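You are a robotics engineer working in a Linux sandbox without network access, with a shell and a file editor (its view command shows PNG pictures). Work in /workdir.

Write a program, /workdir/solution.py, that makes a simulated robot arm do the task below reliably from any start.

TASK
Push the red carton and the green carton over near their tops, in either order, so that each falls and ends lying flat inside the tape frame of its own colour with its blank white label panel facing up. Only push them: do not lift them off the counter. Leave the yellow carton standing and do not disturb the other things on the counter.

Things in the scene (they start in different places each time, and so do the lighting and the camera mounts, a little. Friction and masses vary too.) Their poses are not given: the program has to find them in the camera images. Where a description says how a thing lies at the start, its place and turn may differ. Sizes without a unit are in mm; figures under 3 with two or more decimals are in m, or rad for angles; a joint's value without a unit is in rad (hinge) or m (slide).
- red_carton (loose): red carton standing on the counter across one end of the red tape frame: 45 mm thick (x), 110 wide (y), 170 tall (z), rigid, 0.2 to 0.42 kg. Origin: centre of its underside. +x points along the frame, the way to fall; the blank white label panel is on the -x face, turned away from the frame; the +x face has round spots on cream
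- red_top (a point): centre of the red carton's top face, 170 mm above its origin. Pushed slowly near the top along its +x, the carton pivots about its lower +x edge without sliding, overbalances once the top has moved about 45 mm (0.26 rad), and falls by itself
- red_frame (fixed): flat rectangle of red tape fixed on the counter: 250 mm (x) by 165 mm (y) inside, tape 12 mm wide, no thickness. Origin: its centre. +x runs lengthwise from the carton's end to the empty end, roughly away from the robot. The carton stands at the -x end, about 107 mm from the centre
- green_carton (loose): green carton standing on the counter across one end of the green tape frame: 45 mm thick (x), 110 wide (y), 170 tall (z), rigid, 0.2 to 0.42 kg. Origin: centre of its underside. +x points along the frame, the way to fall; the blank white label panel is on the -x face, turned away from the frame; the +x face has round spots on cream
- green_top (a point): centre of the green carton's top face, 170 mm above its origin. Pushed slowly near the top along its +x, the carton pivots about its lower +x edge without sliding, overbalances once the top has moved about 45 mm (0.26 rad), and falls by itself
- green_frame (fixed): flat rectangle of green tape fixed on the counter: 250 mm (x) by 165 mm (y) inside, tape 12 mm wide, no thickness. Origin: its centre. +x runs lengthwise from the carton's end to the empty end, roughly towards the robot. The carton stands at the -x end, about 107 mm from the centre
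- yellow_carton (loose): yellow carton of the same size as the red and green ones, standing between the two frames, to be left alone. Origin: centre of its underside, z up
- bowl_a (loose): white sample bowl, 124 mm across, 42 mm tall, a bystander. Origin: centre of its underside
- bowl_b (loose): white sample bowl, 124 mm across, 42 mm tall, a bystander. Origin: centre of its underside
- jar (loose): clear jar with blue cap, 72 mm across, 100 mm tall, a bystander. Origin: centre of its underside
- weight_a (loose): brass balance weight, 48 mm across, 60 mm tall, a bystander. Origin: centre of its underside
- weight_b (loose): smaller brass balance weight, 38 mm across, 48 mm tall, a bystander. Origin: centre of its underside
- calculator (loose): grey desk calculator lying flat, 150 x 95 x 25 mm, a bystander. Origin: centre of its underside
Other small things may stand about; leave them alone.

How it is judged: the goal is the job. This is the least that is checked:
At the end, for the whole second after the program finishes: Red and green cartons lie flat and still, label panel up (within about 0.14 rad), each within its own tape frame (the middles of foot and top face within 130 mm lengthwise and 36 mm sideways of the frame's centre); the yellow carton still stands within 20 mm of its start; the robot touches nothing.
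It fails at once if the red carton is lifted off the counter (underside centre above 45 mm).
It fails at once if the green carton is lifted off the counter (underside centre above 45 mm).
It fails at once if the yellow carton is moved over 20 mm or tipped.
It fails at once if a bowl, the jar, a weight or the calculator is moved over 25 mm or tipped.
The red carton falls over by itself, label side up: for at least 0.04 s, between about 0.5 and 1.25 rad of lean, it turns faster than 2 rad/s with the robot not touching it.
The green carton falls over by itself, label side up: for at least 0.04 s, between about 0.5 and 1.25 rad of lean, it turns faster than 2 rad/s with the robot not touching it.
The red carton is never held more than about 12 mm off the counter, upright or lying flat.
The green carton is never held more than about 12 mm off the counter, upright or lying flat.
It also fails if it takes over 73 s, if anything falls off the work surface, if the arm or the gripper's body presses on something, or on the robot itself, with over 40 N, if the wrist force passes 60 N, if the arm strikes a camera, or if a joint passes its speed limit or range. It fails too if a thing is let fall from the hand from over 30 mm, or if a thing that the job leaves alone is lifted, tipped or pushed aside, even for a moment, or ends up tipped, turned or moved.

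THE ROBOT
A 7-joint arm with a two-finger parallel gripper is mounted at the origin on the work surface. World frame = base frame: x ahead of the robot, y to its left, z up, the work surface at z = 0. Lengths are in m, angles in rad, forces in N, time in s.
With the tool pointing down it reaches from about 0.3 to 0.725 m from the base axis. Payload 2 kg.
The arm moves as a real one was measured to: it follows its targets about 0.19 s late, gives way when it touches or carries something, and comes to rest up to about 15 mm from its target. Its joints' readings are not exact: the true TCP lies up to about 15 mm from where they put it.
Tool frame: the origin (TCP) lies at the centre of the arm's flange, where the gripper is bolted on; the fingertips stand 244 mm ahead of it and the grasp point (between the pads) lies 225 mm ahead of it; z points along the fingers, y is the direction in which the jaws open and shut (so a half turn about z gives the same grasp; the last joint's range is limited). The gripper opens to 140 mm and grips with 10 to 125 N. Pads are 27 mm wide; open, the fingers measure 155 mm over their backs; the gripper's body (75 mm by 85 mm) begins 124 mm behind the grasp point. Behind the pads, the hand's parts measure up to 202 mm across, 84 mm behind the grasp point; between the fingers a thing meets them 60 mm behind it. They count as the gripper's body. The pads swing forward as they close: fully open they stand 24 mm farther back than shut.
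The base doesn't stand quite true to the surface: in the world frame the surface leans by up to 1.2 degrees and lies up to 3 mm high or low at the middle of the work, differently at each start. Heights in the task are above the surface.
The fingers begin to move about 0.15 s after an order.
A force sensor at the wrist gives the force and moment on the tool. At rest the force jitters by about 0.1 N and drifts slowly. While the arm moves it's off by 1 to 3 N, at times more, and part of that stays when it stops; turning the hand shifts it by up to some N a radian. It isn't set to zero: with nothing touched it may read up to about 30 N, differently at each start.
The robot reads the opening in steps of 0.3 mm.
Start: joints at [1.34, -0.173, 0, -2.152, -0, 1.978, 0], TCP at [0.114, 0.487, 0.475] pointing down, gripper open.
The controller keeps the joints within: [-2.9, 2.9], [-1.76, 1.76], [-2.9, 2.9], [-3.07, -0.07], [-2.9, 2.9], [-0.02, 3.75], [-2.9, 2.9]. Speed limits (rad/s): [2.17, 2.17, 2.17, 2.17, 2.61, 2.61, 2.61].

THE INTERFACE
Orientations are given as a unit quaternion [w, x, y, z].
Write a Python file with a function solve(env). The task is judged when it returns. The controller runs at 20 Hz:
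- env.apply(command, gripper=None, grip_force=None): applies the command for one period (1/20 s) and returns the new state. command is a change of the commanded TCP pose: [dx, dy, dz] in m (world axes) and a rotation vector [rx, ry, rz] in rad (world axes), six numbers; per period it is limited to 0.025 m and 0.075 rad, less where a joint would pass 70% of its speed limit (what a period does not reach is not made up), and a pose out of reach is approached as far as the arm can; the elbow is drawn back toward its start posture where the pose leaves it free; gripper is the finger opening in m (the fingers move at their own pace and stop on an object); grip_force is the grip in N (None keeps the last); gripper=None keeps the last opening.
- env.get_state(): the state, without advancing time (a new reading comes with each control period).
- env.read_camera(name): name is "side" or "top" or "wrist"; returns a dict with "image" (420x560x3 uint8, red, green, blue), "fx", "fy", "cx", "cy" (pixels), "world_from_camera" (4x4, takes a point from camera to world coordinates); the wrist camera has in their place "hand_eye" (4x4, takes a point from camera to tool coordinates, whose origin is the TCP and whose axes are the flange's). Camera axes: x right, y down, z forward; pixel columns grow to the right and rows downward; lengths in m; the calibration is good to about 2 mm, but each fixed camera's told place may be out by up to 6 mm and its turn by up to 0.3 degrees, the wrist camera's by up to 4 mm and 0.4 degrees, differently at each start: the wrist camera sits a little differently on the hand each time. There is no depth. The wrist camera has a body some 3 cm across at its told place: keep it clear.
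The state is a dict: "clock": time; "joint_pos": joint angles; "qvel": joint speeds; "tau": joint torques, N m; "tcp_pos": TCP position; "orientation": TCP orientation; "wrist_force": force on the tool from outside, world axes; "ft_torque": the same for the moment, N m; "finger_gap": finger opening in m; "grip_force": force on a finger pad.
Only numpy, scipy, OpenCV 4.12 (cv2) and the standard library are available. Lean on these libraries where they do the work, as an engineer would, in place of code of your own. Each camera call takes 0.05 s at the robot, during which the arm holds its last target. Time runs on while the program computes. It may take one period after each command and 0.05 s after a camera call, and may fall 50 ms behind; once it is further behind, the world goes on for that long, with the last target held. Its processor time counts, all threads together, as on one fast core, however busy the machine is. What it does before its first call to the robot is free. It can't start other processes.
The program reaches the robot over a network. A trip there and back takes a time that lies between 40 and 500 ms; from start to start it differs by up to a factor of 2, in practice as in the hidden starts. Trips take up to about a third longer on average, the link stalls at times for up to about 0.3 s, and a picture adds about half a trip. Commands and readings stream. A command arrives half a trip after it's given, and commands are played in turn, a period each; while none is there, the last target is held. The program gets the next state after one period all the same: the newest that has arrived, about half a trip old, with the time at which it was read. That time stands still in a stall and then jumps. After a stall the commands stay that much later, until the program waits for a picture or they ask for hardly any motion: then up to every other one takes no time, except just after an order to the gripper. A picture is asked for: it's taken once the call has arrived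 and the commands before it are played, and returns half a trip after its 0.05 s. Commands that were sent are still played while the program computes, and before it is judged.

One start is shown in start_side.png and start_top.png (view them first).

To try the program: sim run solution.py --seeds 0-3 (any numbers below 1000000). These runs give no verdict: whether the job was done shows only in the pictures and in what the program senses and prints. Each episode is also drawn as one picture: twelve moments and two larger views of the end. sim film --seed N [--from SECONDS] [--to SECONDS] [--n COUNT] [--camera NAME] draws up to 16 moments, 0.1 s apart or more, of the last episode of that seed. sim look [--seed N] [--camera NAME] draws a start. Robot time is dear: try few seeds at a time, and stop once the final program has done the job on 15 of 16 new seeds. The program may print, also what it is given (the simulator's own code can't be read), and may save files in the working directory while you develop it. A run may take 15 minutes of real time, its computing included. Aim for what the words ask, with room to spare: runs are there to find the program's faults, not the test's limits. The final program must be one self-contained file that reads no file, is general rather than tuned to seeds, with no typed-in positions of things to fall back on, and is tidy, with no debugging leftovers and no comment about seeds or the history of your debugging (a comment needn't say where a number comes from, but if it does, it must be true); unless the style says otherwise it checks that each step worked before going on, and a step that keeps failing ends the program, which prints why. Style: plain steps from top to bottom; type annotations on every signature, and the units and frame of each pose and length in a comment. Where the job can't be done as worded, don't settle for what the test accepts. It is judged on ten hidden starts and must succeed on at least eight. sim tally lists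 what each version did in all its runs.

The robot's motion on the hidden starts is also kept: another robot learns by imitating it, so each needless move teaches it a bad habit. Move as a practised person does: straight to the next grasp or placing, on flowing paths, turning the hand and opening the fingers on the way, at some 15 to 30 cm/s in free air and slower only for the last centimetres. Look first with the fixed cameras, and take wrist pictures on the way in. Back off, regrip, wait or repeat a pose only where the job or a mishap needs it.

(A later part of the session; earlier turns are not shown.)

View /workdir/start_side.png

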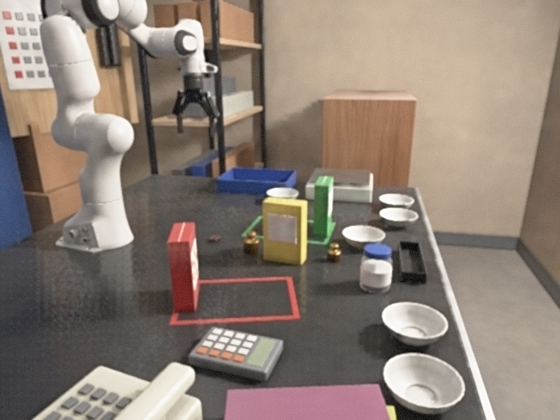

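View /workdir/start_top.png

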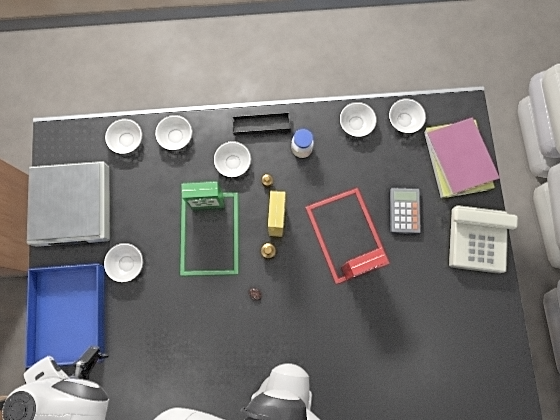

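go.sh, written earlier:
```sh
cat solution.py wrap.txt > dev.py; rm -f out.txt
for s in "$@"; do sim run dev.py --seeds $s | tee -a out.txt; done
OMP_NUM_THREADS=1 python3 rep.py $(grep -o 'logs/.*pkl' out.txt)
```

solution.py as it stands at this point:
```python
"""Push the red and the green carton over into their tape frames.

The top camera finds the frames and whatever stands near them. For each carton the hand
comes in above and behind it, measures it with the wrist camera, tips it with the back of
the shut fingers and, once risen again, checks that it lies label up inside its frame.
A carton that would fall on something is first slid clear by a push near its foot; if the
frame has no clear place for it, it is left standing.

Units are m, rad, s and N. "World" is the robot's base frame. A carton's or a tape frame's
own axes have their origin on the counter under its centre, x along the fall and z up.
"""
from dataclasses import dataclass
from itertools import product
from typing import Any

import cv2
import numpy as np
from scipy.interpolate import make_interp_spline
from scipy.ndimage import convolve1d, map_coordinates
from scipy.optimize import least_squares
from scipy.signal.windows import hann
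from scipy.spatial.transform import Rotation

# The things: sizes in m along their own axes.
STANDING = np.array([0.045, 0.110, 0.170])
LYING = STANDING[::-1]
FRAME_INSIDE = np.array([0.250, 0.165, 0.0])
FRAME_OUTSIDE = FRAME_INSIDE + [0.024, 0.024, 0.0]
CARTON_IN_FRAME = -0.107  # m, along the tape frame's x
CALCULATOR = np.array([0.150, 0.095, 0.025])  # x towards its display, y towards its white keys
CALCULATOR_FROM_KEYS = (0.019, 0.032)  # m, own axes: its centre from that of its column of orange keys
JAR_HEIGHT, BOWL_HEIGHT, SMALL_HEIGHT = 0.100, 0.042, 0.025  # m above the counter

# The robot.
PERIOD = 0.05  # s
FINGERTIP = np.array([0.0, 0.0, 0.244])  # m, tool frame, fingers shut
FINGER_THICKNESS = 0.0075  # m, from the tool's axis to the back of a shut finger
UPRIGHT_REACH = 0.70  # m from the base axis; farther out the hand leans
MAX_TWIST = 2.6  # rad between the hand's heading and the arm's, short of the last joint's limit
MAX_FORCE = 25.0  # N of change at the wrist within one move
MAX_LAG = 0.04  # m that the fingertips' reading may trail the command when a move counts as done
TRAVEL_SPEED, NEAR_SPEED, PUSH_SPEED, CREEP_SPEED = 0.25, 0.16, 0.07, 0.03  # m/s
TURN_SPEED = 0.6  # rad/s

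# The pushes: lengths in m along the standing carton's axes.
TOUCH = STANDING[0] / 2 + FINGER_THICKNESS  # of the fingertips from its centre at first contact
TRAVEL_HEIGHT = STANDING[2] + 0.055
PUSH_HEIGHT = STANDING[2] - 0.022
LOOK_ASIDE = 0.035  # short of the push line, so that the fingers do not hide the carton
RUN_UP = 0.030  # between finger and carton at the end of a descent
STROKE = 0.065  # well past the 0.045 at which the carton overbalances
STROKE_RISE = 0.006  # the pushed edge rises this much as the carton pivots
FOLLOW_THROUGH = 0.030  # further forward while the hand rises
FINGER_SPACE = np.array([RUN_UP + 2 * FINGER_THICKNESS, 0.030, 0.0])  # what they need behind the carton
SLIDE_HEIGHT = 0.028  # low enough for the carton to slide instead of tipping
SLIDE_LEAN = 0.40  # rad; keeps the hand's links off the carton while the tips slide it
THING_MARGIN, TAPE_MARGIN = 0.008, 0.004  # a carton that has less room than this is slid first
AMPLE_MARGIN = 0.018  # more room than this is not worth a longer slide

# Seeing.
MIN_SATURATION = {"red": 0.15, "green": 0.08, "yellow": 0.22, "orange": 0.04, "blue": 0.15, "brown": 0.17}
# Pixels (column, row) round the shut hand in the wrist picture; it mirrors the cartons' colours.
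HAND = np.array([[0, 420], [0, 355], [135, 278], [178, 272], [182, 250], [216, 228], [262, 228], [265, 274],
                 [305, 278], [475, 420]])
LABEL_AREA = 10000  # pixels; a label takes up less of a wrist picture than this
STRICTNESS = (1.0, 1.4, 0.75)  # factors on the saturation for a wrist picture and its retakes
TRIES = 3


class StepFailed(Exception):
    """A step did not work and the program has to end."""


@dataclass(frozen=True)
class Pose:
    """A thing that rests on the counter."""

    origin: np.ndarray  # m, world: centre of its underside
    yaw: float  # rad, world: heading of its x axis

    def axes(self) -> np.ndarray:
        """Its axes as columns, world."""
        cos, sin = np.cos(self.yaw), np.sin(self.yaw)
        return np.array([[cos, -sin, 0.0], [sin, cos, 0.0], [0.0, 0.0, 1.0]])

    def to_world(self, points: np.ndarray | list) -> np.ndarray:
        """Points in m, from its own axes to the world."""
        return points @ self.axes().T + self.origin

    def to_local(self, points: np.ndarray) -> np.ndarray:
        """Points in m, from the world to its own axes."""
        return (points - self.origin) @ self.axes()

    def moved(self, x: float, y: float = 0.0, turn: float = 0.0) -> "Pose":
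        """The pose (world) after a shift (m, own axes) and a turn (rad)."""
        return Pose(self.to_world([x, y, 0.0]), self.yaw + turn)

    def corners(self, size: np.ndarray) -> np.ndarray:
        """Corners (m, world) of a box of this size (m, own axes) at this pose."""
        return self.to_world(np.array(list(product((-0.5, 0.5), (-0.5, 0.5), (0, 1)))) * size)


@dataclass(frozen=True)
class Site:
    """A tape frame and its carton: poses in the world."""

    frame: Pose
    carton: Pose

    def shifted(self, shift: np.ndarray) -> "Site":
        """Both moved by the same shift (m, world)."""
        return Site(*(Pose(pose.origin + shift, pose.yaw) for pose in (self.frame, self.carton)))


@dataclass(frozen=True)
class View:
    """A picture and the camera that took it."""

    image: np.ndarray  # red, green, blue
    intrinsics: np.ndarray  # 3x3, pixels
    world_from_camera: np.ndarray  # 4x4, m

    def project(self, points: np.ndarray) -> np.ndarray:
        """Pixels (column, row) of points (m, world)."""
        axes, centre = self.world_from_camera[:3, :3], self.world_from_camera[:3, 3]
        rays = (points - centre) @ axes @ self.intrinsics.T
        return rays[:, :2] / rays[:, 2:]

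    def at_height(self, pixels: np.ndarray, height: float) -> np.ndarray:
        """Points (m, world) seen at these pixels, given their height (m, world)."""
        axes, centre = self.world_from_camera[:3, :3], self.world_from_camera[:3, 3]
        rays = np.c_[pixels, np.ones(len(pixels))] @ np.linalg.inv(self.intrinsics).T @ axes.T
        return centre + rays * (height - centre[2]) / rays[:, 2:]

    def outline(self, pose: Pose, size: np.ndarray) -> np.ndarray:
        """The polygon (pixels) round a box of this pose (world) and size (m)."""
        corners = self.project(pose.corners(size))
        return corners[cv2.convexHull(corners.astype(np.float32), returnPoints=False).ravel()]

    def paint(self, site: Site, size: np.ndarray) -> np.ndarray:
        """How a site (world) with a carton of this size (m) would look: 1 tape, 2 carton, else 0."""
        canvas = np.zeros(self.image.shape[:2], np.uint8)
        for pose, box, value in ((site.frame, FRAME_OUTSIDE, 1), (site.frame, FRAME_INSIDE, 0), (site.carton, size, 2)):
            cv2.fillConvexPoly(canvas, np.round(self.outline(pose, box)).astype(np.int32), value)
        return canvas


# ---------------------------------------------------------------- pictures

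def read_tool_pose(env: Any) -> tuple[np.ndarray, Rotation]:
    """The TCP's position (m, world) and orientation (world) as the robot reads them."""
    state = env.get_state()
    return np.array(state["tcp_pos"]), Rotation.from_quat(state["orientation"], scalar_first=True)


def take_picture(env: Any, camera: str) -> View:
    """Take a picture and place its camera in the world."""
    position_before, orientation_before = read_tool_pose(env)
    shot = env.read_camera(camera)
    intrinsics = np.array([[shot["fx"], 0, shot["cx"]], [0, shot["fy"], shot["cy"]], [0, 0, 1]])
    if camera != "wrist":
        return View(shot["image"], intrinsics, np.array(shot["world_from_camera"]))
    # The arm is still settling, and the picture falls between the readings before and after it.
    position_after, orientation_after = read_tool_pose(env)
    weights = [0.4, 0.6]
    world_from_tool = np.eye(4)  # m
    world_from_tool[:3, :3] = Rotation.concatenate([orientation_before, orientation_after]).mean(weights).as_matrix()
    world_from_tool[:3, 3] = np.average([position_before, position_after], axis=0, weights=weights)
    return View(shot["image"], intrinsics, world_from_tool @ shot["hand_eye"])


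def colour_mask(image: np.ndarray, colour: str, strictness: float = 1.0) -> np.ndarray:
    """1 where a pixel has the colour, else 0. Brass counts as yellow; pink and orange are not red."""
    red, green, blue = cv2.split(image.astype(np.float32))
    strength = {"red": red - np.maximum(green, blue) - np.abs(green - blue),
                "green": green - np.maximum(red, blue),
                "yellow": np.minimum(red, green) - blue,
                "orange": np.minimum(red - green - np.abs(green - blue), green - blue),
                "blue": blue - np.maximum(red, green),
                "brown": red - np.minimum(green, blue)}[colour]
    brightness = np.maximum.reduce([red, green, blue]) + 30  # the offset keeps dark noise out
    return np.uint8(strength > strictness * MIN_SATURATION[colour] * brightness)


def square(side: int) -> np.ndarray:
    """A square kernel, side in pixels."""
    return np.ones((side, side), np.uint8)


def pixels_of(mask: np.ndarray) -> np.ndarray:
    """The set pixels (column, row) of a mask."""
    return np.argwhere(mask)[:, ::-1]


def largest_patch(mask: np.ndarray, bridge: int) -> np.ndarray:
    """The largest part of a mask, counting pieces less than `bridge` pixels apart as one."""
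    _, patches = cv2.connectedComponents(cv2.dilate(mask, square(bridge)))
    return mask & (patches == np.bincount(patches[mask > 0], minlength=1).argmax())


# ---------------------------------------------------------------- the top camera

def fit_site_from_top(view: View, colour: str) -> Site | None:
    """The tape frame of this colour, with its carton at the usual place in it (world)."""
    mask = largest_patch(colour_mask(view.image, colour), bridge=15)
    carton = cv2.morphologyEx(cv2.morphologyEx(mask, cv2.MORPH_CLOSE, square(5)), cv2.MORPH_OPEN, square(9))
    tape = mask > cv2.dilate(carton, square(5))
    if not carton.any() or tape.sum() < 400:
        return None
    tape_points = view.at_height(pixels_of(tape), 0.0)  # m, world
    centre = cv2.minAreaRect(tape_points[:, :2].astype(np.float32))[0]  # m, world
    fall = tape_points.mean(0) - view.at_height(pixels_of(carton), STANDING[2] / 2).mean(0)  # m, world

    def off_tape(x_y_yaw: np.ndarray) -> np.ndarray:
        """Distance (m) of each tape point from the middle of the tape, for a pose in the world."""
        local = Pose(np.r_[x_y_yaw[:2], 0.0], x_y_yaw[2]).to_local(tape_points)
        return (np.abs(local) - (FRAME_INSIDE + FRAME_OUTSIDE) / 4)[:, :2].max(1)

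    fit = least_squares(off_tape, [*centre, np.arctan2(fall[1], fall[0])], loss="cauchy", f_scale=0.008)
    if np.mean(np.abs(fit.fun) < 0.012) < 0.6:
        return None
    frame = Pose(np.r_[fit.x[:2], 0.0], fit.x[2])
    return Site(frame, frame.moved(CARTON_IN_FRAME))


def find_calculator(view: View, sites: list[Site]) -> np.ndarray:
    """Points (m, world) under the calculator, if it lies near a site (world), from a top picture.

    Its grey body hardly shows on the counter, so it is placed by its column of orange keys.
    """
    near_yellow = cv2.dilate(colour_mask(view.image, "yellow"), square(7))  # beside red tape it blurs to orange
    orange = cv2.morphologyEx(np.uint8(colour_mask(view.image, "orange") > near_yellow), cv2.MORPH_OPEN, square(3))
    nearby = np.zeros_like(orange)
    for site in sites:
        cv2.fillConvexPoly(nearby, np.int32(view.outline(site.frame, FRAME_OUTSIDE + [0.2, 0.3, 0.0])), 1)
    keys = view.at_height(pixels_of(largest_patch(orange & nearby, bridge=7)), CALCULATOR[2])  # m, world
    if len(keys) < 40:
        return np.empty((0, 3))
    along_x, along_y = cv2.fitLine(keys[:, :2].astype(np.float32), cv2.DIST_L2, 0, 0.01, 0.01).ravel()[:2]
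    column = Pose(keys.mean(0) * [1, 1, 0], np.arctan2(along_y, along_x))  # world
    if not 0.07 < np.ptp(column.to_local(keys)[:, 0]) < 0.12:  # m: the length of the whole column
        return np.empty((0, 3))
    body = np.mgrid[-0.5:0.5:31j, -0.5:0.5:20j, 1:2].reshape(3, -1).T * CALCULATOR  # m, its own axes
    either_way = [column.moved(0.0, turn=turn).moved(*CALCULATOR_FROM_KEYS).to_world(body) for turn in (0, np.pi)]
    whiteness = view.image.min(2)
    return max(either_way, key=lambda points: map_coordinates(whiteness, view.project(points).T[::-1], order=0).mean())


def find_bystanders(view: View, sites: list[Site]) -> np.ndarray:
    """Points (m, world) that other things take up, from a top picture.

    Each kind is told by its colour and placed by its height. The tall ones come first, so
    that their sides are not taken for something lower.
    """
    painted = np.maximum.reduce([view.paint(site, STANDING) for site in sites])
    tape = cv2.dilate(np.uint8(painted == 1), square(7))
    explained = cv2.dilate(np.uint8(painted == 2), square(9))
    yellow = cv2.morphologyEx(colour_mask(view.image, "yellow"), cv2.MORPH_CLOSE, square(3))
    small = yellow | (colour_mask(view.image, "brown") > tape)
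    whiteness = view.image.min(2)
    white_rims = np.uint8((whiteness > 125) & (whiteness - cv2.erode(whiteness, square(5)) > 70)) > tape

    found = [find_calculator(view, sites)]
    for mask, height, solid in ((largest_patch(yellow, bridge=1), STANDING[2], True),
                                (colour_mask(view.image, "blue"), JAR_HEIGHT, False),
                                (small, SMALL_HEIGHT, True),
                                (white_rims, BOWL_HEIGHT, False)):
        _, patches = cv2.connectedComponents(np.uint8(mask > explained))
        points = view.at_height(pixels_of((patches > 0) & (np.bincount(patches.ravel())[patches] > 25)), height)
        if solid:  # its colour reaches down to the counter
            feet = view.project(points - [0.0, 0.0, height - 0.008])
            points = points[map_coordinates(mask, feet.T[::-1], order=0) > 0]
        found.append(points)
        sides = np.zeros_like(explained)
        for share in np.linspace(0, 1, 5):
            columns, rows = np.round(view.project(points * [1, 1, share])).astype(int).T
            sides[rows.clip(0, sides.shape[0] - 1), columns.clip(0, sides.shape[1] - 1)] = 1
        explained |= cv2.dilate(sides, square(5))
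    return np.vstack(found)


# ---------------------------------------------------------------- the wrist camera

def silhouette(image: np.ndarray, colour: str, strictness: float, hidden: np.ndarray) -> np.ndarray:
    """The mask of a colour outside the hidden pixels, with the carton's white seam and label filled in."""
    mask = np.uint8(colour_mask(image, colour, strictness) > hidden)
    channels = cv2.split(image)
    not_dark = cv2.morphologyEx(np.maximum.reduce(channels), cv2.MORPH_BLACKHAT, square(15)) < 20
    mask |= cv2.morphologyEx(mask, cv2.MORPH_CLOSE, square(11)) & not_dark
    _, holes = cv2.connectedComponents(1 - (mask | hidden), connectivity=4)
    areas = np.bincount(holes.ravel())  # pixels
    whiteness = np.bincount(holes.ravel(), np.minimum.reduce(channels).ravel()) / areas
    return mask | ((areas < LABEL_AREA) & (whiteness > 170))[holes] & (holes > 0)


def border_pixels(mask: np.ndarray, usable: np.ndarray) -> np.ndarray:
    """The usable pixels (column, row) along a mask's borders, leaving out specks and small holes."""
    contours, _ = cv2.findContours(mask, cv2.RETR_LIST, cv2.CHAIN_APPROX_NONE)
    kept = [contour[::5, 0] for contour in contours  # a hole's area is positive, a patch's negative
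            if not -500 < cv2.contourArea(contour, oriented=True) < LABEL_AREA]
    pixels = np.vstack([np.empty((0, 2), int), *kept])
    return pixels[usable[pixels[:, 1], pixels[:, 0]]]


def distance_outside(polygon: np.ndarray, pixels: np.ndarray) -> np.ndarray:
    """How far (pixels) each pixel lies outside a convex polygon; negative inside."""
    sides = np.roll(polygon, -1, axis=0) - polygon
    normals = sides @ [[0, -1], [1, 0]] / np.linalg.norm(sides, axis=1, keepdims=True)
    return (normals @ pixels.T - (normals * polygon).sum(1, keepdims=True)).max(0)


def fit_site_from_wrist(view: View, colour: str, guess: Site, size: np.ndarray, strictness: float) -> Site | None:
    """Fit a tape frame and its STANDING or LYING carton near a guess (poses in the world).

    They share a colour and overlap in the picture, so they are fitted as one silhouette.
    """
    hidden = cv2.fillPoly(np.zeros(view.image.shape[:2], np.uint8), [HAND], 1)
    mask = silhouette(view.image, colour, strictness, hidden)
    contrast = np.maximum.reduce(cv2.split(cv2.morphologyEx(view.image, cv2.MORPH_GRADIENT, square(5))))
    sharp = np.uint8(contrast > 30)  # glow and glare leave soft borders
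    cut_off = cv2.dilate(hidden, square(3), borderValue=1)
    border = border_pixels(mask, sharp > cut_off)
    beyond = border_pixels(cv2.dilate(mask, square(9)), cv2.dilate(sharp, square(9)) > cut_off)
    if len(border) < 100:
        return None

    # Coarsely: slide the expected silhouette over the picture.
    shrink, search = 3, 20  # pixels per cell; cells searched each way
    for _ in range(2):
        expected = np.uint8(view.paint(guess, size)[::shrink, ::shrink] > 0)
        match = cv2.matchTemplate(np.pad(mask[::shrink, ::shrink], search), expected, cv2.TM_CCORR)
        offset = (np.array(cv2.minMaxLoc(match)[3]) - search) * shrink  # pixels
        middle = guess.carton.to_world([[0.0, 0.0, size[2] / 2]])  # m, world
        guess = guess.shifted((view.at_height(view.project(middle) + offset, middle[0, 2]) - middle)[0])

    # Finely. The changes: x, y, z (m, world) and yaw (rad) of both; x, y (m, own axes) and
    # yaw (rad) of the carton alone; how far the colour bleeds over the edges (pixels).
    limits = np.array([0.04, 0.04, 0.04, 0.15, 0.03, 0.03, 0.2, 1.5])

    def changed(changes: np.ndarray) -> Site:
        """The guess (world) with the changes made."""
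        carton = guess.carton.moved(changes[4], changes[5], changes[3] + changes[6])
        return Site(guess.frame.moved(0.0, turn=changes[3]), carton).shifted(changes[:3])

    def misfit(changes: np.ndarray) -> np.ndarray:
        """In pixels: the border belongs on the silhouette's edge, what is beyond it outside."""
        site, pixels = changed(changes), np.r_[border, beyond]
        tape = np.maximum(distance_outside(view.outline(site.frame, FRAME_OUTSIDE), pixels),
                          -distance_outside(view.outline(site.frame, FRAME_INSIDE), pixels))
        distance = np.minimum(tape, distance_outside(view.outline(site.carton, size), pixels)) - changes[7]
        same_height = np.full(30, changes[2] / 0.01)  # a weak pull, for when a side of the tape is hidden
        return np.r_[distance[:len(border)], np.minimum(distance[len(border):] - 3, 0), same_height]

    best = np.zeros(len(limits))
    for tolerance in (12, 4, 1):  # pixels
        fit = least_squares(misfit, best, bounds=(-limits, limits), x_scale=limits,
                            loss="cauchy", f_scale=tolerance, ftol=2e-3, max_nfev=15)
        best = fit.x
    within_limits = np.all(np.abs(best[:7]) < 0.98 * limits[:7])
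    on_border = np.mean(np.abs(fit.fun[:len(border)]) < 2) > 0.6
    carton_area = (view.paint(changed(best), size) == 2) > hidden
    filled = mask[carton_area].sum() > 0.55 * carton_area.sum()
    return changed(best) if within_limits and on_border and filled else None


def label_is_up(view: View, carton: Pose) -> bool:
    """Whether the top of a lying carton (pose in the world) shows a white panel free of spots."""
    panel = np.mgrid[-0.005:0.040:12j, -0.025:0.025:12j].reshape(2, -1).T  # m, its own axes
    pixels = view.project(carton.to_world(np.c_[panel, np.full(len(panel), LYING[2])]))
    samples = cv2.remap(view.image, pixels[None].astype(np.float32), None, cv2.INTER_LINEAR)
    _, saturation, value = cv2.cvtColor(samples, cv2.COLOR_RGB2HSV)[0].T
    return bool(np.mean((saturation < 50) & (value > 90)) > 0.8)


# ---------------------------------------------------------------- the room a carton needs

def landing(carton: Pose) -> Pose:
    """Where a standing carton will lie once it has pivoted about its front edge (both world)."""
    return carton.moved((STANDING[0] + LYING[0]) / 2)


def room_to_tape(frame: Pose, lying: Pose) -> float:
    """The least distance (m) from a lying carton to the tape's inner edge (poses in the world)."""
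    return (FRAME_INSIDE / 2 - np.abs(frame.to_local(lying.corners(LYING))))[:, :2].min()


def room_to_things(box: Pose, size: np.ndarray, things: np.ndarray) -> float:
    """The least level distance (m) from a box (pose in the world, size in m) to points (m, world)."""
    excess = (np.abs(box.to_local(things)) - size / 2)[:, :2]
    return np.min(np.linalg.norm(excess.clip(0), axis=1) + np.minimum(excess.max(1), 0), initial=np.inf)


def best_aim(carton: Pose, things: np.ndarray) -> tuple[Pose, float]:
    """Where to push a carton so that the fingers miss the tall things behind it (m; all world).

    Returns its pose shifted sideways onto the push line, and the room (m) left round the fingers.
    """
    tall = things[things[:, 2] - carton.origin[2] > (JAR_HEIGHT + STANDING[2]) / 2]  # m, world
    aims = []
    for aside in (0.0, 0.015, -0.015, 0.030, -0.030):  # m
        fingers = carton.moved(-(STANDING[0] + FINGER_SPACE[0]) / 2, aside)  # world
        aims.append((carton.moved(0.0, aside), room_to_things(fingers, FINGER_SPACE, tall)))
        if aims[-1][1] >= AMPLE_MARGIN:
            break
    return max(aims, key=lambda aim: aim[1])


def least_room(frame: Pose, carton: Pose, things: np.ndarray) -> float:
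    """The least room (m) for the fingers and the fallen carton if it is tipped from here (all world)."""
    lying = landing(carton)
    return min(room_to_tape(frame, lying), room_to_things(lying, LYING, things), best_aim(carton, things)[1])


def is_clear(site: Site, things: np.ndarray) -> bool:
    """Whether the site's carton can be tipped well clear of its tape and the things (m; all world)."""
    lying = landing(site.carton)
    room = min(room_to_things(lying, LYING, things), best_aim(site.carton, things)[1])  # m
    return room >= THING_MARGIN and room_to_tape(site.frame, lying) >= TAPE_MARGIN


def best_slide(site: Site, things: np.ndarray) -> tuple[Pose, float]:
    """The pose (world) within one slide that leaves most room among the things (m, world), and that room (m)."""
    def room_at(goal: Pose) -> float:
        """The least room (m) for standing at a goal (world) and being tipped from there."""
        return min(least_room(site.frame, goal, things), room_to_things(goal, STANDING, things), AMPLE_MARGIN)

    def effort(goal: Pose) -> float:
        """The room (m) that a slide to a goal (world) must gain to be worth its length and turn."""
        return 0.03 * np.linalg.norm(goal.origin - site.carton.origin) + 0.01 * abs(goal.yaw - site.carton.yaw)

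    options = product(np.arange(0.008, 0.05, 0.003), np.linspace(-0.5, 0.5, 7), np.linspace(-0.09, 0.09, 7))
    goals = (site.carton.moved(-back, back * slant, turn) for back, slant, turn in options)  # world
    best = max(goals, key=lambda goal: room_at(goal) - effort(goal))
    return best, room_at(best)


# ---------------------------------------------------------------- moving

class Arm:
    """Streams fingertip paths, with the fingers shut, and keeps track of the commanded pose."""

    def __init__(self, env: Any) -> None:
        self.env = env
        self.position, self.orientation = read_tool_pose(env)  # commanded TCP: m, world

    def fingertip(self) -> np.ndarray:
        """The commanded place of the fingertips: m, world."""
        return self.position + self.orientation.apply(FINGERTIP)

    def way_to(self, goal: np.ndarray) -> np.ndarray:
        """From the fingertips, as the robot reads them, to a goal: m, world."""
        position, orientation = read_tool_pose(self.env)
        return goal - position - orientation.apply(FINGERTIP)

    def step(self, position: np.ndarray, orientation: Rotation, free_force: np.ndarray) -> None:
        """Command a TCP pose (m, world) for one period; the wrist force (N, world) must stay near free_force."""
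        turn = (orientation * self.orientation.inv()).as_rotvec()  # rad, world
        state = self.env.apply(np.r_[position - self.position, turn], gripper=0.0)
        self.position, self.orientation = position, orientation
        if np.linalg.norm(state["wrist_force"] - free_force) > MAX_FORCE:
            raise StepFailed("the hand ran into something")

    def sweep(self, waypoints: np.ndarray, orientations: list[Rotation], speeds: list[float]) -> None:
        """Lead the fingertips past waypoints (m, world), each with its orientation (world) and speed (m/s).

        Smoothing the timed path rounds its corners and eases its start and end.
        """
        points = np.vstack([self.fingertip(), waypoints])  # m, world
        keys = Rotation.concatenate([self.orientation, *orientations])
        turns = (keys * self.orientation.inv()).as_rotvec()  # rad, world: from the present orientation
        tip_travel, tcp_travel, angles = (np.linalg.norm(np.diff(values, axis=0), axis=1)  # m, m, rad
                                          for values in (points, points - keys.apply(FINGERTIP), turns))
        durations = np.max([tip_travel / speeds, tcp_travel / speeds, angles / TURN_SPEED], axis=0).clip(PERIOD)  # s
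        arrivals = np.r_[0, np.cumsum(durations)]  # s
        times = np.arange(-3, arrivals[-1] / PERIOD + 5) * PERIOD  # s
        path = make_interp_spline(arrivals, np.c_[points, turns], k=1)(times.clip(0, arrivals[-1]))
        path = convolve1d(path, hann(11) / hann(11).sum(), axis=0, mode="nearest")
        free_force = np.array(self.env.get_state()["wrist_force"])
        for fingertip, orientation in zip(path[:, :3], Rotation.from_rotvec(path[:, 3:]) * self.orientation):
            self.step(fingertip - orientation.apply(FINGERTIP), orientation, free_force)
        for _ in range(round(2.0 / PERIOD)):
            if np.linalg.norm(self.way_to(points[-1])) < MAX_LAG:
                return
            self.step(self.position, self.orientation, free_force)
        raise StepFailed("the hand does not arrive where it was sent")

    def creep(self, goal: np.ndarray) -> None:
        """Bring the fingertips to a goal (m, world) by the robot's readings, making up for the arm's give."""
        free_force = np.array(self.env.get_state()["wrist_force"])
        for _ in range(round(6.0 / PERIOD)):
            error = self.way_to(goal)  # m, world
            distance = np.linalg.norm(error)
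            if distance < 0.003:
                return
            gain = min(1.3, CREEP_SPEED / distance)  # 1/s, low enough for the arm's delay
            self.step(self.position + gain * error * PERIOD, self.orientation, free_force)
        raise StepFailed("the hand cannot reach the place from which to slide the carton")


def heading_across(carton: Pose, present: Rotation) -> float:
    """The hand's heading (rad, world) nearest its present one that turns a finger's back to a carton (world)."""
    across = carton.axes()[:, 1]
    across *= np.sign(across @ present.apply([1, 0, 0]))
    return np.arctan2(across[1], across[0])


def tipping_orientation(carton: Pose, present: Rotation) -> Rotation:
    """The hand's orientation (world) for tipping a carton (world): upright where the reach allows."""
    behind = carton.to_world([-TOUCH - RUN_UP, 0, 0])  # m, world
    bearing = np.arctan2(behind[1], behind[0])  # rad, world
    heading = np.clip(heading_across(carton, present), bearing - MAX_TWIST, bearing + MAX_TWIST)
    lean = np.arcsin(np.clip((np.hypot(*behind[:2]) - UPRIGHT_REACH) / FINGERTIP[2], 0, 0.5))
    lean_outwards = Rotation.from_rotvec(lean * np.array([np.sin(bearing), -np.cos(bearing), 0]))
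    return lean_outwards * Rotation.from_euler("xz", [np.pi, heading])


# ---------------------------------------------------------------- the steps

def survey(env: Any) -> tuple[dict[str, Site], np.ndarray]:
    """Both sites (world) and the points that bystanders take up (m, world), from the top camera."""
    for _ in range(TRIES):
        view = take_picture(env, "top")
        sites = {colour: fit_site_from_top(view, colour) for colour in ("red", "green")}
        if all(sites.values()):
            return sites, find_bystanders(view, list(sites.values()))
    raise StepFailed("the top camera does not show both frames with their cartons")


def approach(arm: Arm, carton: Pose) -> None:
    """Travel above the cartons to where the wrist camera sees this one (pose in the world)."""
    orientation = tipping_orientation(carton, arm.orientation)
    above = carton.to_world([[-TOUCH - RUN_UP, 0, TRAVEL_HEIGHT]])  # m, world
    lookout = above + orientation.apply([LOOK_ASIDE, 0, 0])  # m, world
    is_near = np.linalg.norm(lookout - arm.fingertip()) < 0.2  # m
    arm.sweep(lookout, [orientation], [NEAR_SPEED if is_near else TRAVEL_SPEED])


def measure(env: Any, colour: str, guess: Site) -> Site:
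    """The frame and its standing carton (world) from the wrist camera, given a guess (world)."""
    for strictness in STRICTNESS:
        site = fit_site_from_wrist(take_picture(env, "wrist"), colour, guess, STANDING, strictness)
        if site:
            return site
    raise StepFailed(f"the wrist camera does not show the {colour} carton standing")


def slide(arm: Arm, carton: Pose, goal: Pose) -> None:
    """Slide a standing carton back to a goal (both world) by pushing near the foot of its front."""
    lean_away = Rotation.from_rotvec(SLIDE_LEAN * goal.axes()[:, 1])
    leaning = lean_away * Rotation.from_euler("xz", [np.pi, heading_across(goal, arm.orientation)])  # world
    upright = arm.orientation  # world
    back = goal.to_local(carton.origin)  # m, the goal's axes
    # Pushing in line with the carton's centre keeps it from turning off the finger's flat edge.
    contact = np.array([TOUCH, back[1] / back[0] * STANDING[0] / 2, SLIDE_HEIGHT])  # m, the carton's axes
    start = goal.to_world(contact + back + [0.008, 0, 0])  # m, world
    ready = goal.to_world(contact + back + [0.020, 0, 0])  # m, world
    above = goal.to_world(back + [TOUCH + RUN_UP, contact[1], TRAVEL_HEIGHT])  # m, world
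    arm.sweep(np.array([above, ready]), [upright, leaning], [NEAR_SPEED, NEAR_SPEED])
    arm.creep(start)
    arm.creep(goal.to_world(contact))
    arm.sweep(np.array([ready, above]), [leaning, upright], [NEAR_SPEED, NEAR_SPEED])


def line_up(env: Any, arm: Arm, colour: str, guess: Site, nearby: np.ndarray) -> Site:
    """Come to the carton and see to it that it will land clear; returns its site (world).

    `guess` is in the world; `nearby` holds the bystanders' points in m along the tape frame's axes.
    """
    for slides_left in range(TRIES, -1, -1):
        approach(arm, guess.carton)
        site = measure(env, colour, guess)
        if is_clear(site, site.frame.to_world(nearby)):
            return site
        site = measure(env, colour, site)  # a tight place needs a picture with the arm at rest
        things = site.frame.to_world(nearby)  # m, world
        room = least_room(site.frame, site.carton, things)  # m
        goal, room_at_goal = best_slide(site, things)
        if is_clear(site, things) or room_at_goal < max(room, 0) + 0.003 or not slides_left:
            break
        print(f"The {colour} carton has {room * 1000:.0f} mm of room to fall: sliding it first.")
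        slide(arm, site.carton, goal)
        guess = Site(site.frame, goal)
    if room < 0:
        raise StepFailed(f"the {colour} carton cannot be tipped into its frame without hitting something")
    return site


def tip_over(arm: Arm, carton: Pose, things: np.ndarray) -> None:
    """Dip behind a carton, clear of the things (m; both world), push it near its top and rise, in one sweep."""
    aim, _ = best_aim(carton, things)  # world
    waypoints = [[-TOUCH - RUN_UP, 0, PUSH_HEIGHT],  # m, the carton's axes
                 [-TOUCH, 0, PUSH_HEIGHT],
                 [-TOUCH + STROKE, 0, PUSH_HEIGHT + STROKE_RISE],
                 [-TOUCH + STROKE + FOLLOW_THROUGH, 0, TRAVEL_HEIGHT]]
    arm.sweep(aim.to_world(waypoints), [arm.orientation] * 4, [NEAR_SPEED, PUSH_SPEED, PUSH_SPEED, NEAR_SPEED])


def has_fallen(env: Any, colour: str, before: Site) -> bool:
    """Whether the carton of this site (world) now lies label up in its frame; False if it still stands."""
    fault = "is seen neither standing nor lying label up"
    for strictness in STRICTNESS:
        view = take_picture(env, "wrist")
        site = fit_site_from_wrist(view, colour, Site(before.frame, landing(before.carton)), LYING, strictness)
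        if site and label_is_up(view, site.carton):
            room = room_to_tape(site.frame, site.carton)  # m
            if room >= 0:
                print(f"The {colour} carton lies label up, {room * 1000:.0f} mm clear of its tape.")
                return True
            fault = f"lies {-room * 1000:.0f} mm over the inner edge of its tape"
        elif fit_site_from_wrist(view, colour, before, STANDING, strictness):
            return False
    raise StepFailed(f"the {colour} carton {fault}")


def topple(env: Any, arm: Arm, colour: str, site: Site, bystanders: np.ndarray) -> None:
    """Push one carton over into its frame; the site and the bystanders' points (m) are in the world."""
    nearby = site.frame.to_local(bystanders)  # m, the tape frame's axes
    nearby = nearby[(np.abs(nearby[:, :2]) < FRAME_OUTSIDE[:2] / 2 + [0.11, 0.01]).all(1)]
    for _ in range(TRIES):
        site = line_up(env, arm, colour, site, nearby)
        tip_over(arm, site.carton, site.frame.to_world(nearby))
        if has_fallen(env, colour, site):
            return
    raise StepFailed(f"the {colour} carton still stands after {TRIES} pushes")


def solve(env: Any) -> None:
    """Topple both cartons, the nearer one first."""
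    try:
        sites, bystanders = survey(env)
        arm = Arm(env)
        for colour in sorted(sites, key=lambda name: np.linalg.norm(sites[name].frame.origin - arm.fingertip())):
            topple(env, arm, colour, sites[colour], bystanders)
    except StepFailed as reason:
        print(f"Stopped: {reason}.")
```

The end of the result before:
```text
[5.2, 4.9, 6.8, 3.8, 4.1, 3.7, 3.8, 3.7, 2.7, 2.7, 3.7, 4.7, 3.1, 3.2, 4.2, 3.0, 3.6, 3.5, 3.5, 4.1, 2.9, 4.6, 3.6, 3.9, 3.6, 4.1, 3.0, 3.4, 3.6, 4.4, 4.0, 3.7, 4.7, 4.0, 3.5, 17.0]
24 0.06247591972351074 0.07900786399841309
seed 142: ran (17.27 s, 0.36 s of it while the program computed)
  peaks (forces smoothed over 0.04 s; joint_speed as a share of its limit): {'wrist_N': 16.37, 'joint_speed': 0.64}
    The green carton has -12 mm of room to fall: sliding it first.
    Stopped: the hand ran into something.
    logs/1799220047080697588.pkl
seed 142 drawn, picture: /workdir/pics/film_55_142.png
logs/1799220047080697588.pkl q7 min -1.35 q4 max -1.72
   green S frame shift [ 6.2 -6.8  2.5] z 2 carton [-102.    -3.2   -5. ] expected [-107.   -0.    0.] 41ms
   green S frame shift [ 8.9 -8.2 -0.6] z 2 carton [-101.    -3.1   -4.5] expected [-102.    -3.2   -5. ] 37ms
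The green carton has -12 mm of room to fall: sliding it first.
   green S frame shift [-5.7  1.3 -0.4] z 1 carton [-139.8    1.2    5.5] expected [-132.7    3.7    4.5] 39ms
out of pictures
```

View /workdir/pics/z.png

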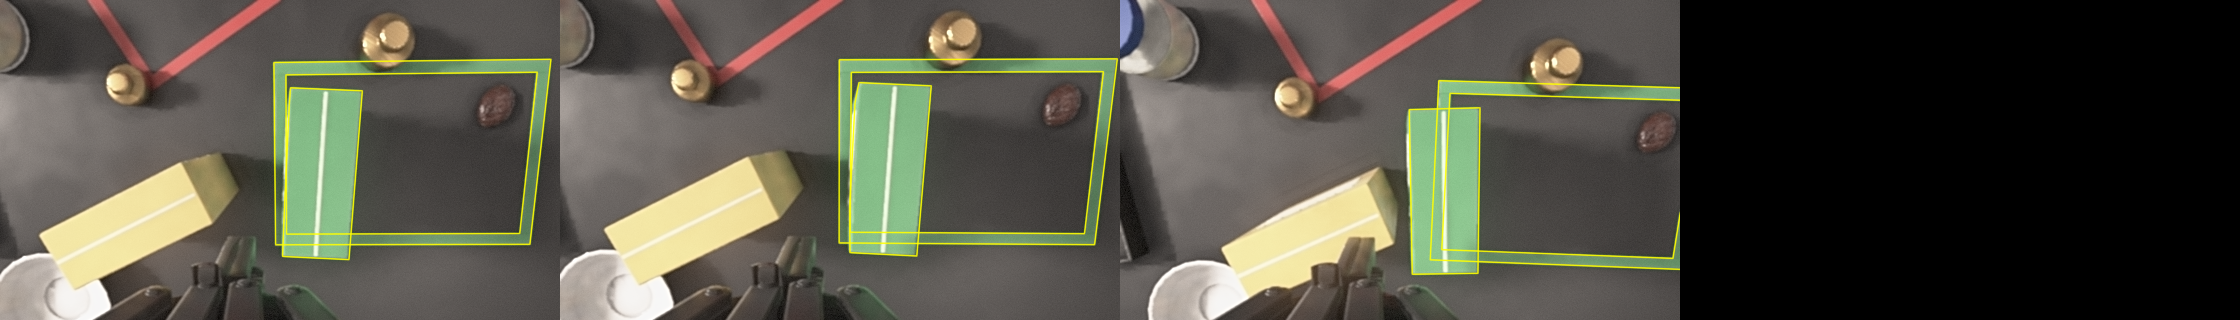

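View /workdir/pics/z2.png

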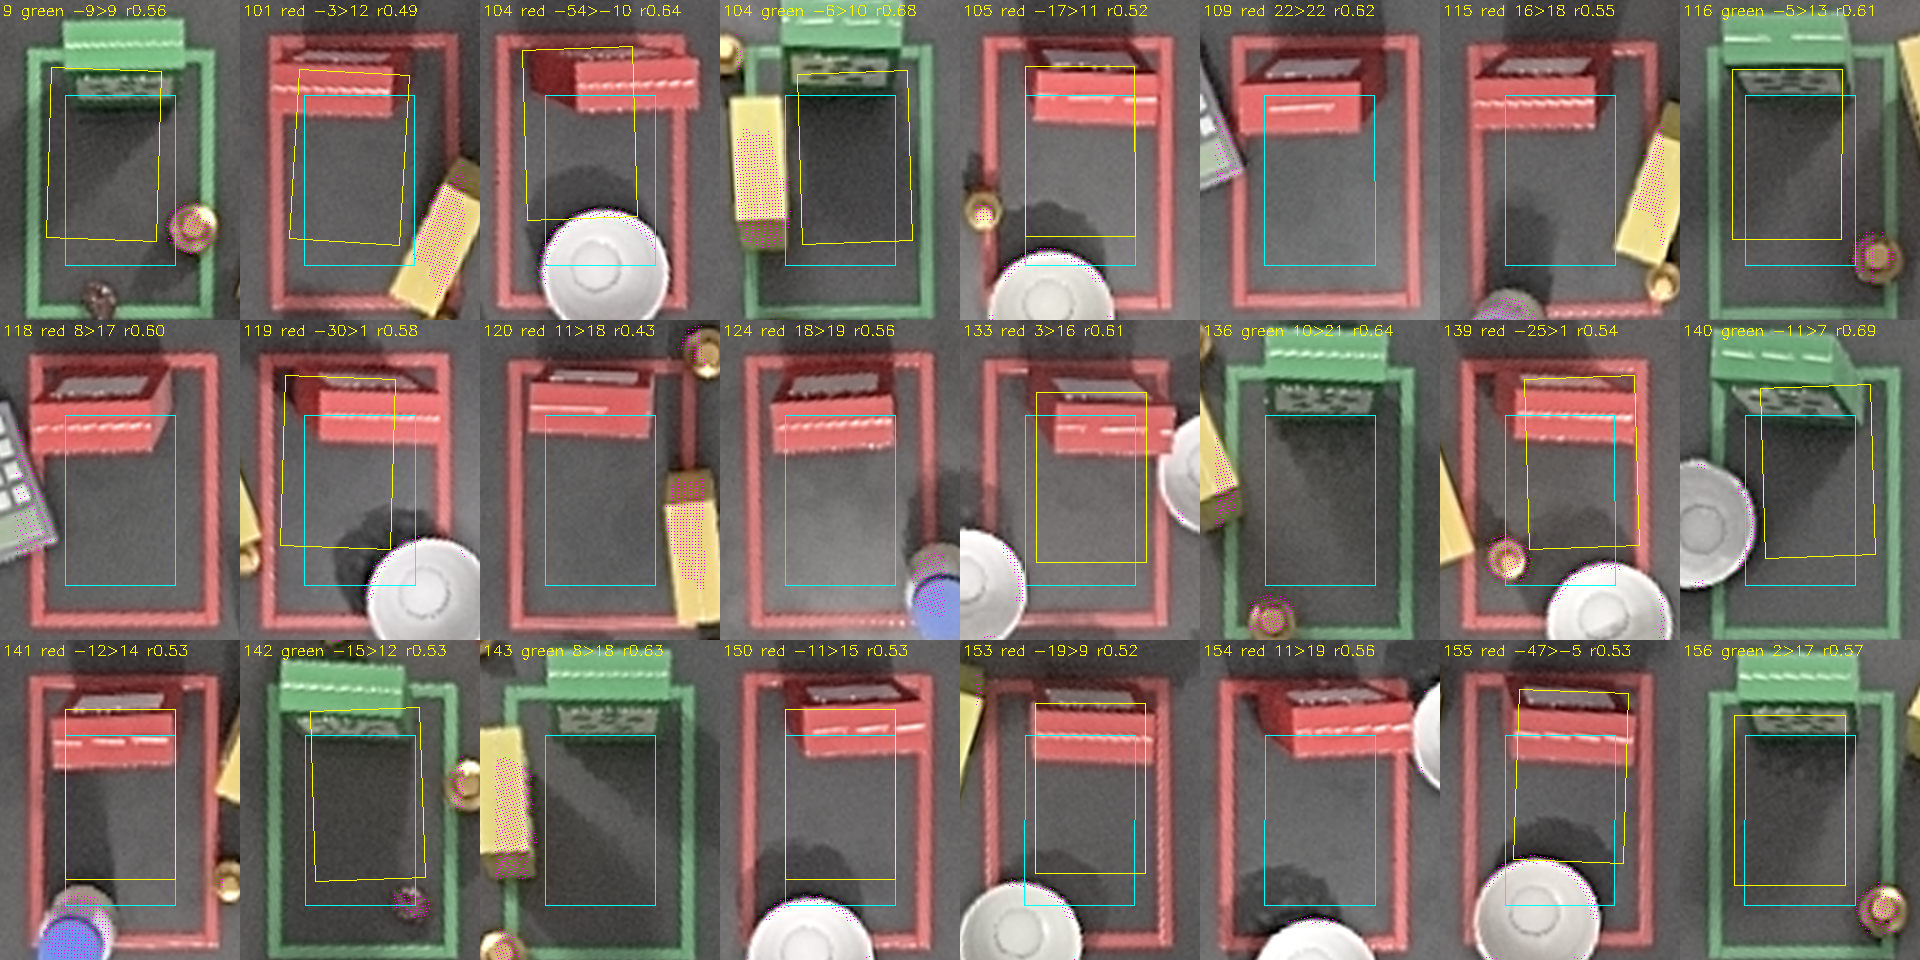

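```bash
cd /workdir; python3 - <<'E'
s=open('solution.py').read()
def R(a,b):
    global s
    assert s.count(a)==1,a
    s=s.replace(a,b)
R('''    waypoints = [[-TOUCH - RUN_UP, 0, PUSH_HEIGHT],  # m, the carton's axes
''','''    waypoints = [[-TOUCH - RUN_UP, 0, DROP_HEIGHT],  # m, the aim's axes
                 [-TOUCH - RUN_UP, 0, PUSH_HEIGHT],
''')
R('''    arm.sweep(aim.to_world(waypoints), [arm.orientation] * 4, [NEAR_SPEED, PUSH_SPEED, PUSH_SPEED, NEAR_SPEED])
''','''    speeds = [NEAR_SPEED, NEAR_SPEED, PUSH_SPEED, PUSH_SPEED, NEAR_SPEED]
    arm.sweep(aim.to_world(waypoints), [arm.orientation] * len(waypoints), speeds)
''')
R("PUSH_HEIGHT = STANDING","DROP_HEIGHT = STANDING[2] + 0.030  # from here the fingers go straight down, past any carton behind\nPUSH_HEIGHT = STANDING")
R("MAX_FORCE = 25.0","MAX_FORCE = 15.0")
open('solution.py','w').write(s)
E
bash go.sh 142 | grep -v -e "1 run" -e printed; sim film --seed 142 --from 13.6 --to 17.4 --n 16 --camera wrist
```

View /workdir/pics/part_5_142.png

```text
seed 142: ran (25.12 s, 0.36 s of it while the program computed)
  peaks (forces smoothed over 0.04 s; joint_speed as a share of its limit): {'wrist_N': 2.37, 'joint_speed': 0.64}
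    The green carton has -12 mm of room to fall: sliding it first.
    The green carton lies label up, 4 mm clear of its tape.
    The red carton lies label up, 22 mm clear of its tape.
    logs/1799220088325473058.pkl
seed 142 drawn, picture: /workdir/pics/film_56_142.png
logs/1799220088325473058.pkl q7 min -2.36 q4 max -1.72
   green S frame shift [ 6.2 -6.8  2.5] z 2 carton [-102.    -3.2   -5. ] expected [-107.   -0.    0.] 36ms
   green S frame shift [ 8.9 -8.2 -0.6] z 2 carton [-101.    -3.1   -4.5] expected [-102.    -3.2   -5. ] 37ms
The green carton has -12 mm of room to fall: sliding it first.
   green S frame shift [-5.7  1.3 -0.4] z 1 carton [-139.8    1.2    5.5] expected [-132.7    3.7    4.5] 37ms
   green L frame shift [ 7.9 -1.7 -5. ] z -4 carton [-33.6   3.9   4.4] expected [-32.5   7.1   5.5] 36ms
The green carton lies label up, 4 mm clear of its tape.
   red S frame shift [ 11.6 -13.8   1.7] z 2 carton [-107.2    1.4   -3.5] expected [-107.   -0.    0.] 37ms
   red L frame shift [-6.6 -5.6 -7.1] z -5 carton [-0.1 -3.1 -2.8] expected [ 0.2 -2.4 -3.5] 39ms
The red carton lies label up, 22 mm clear of its tape.
picture: /workdir/pics/part_5_142.png
```

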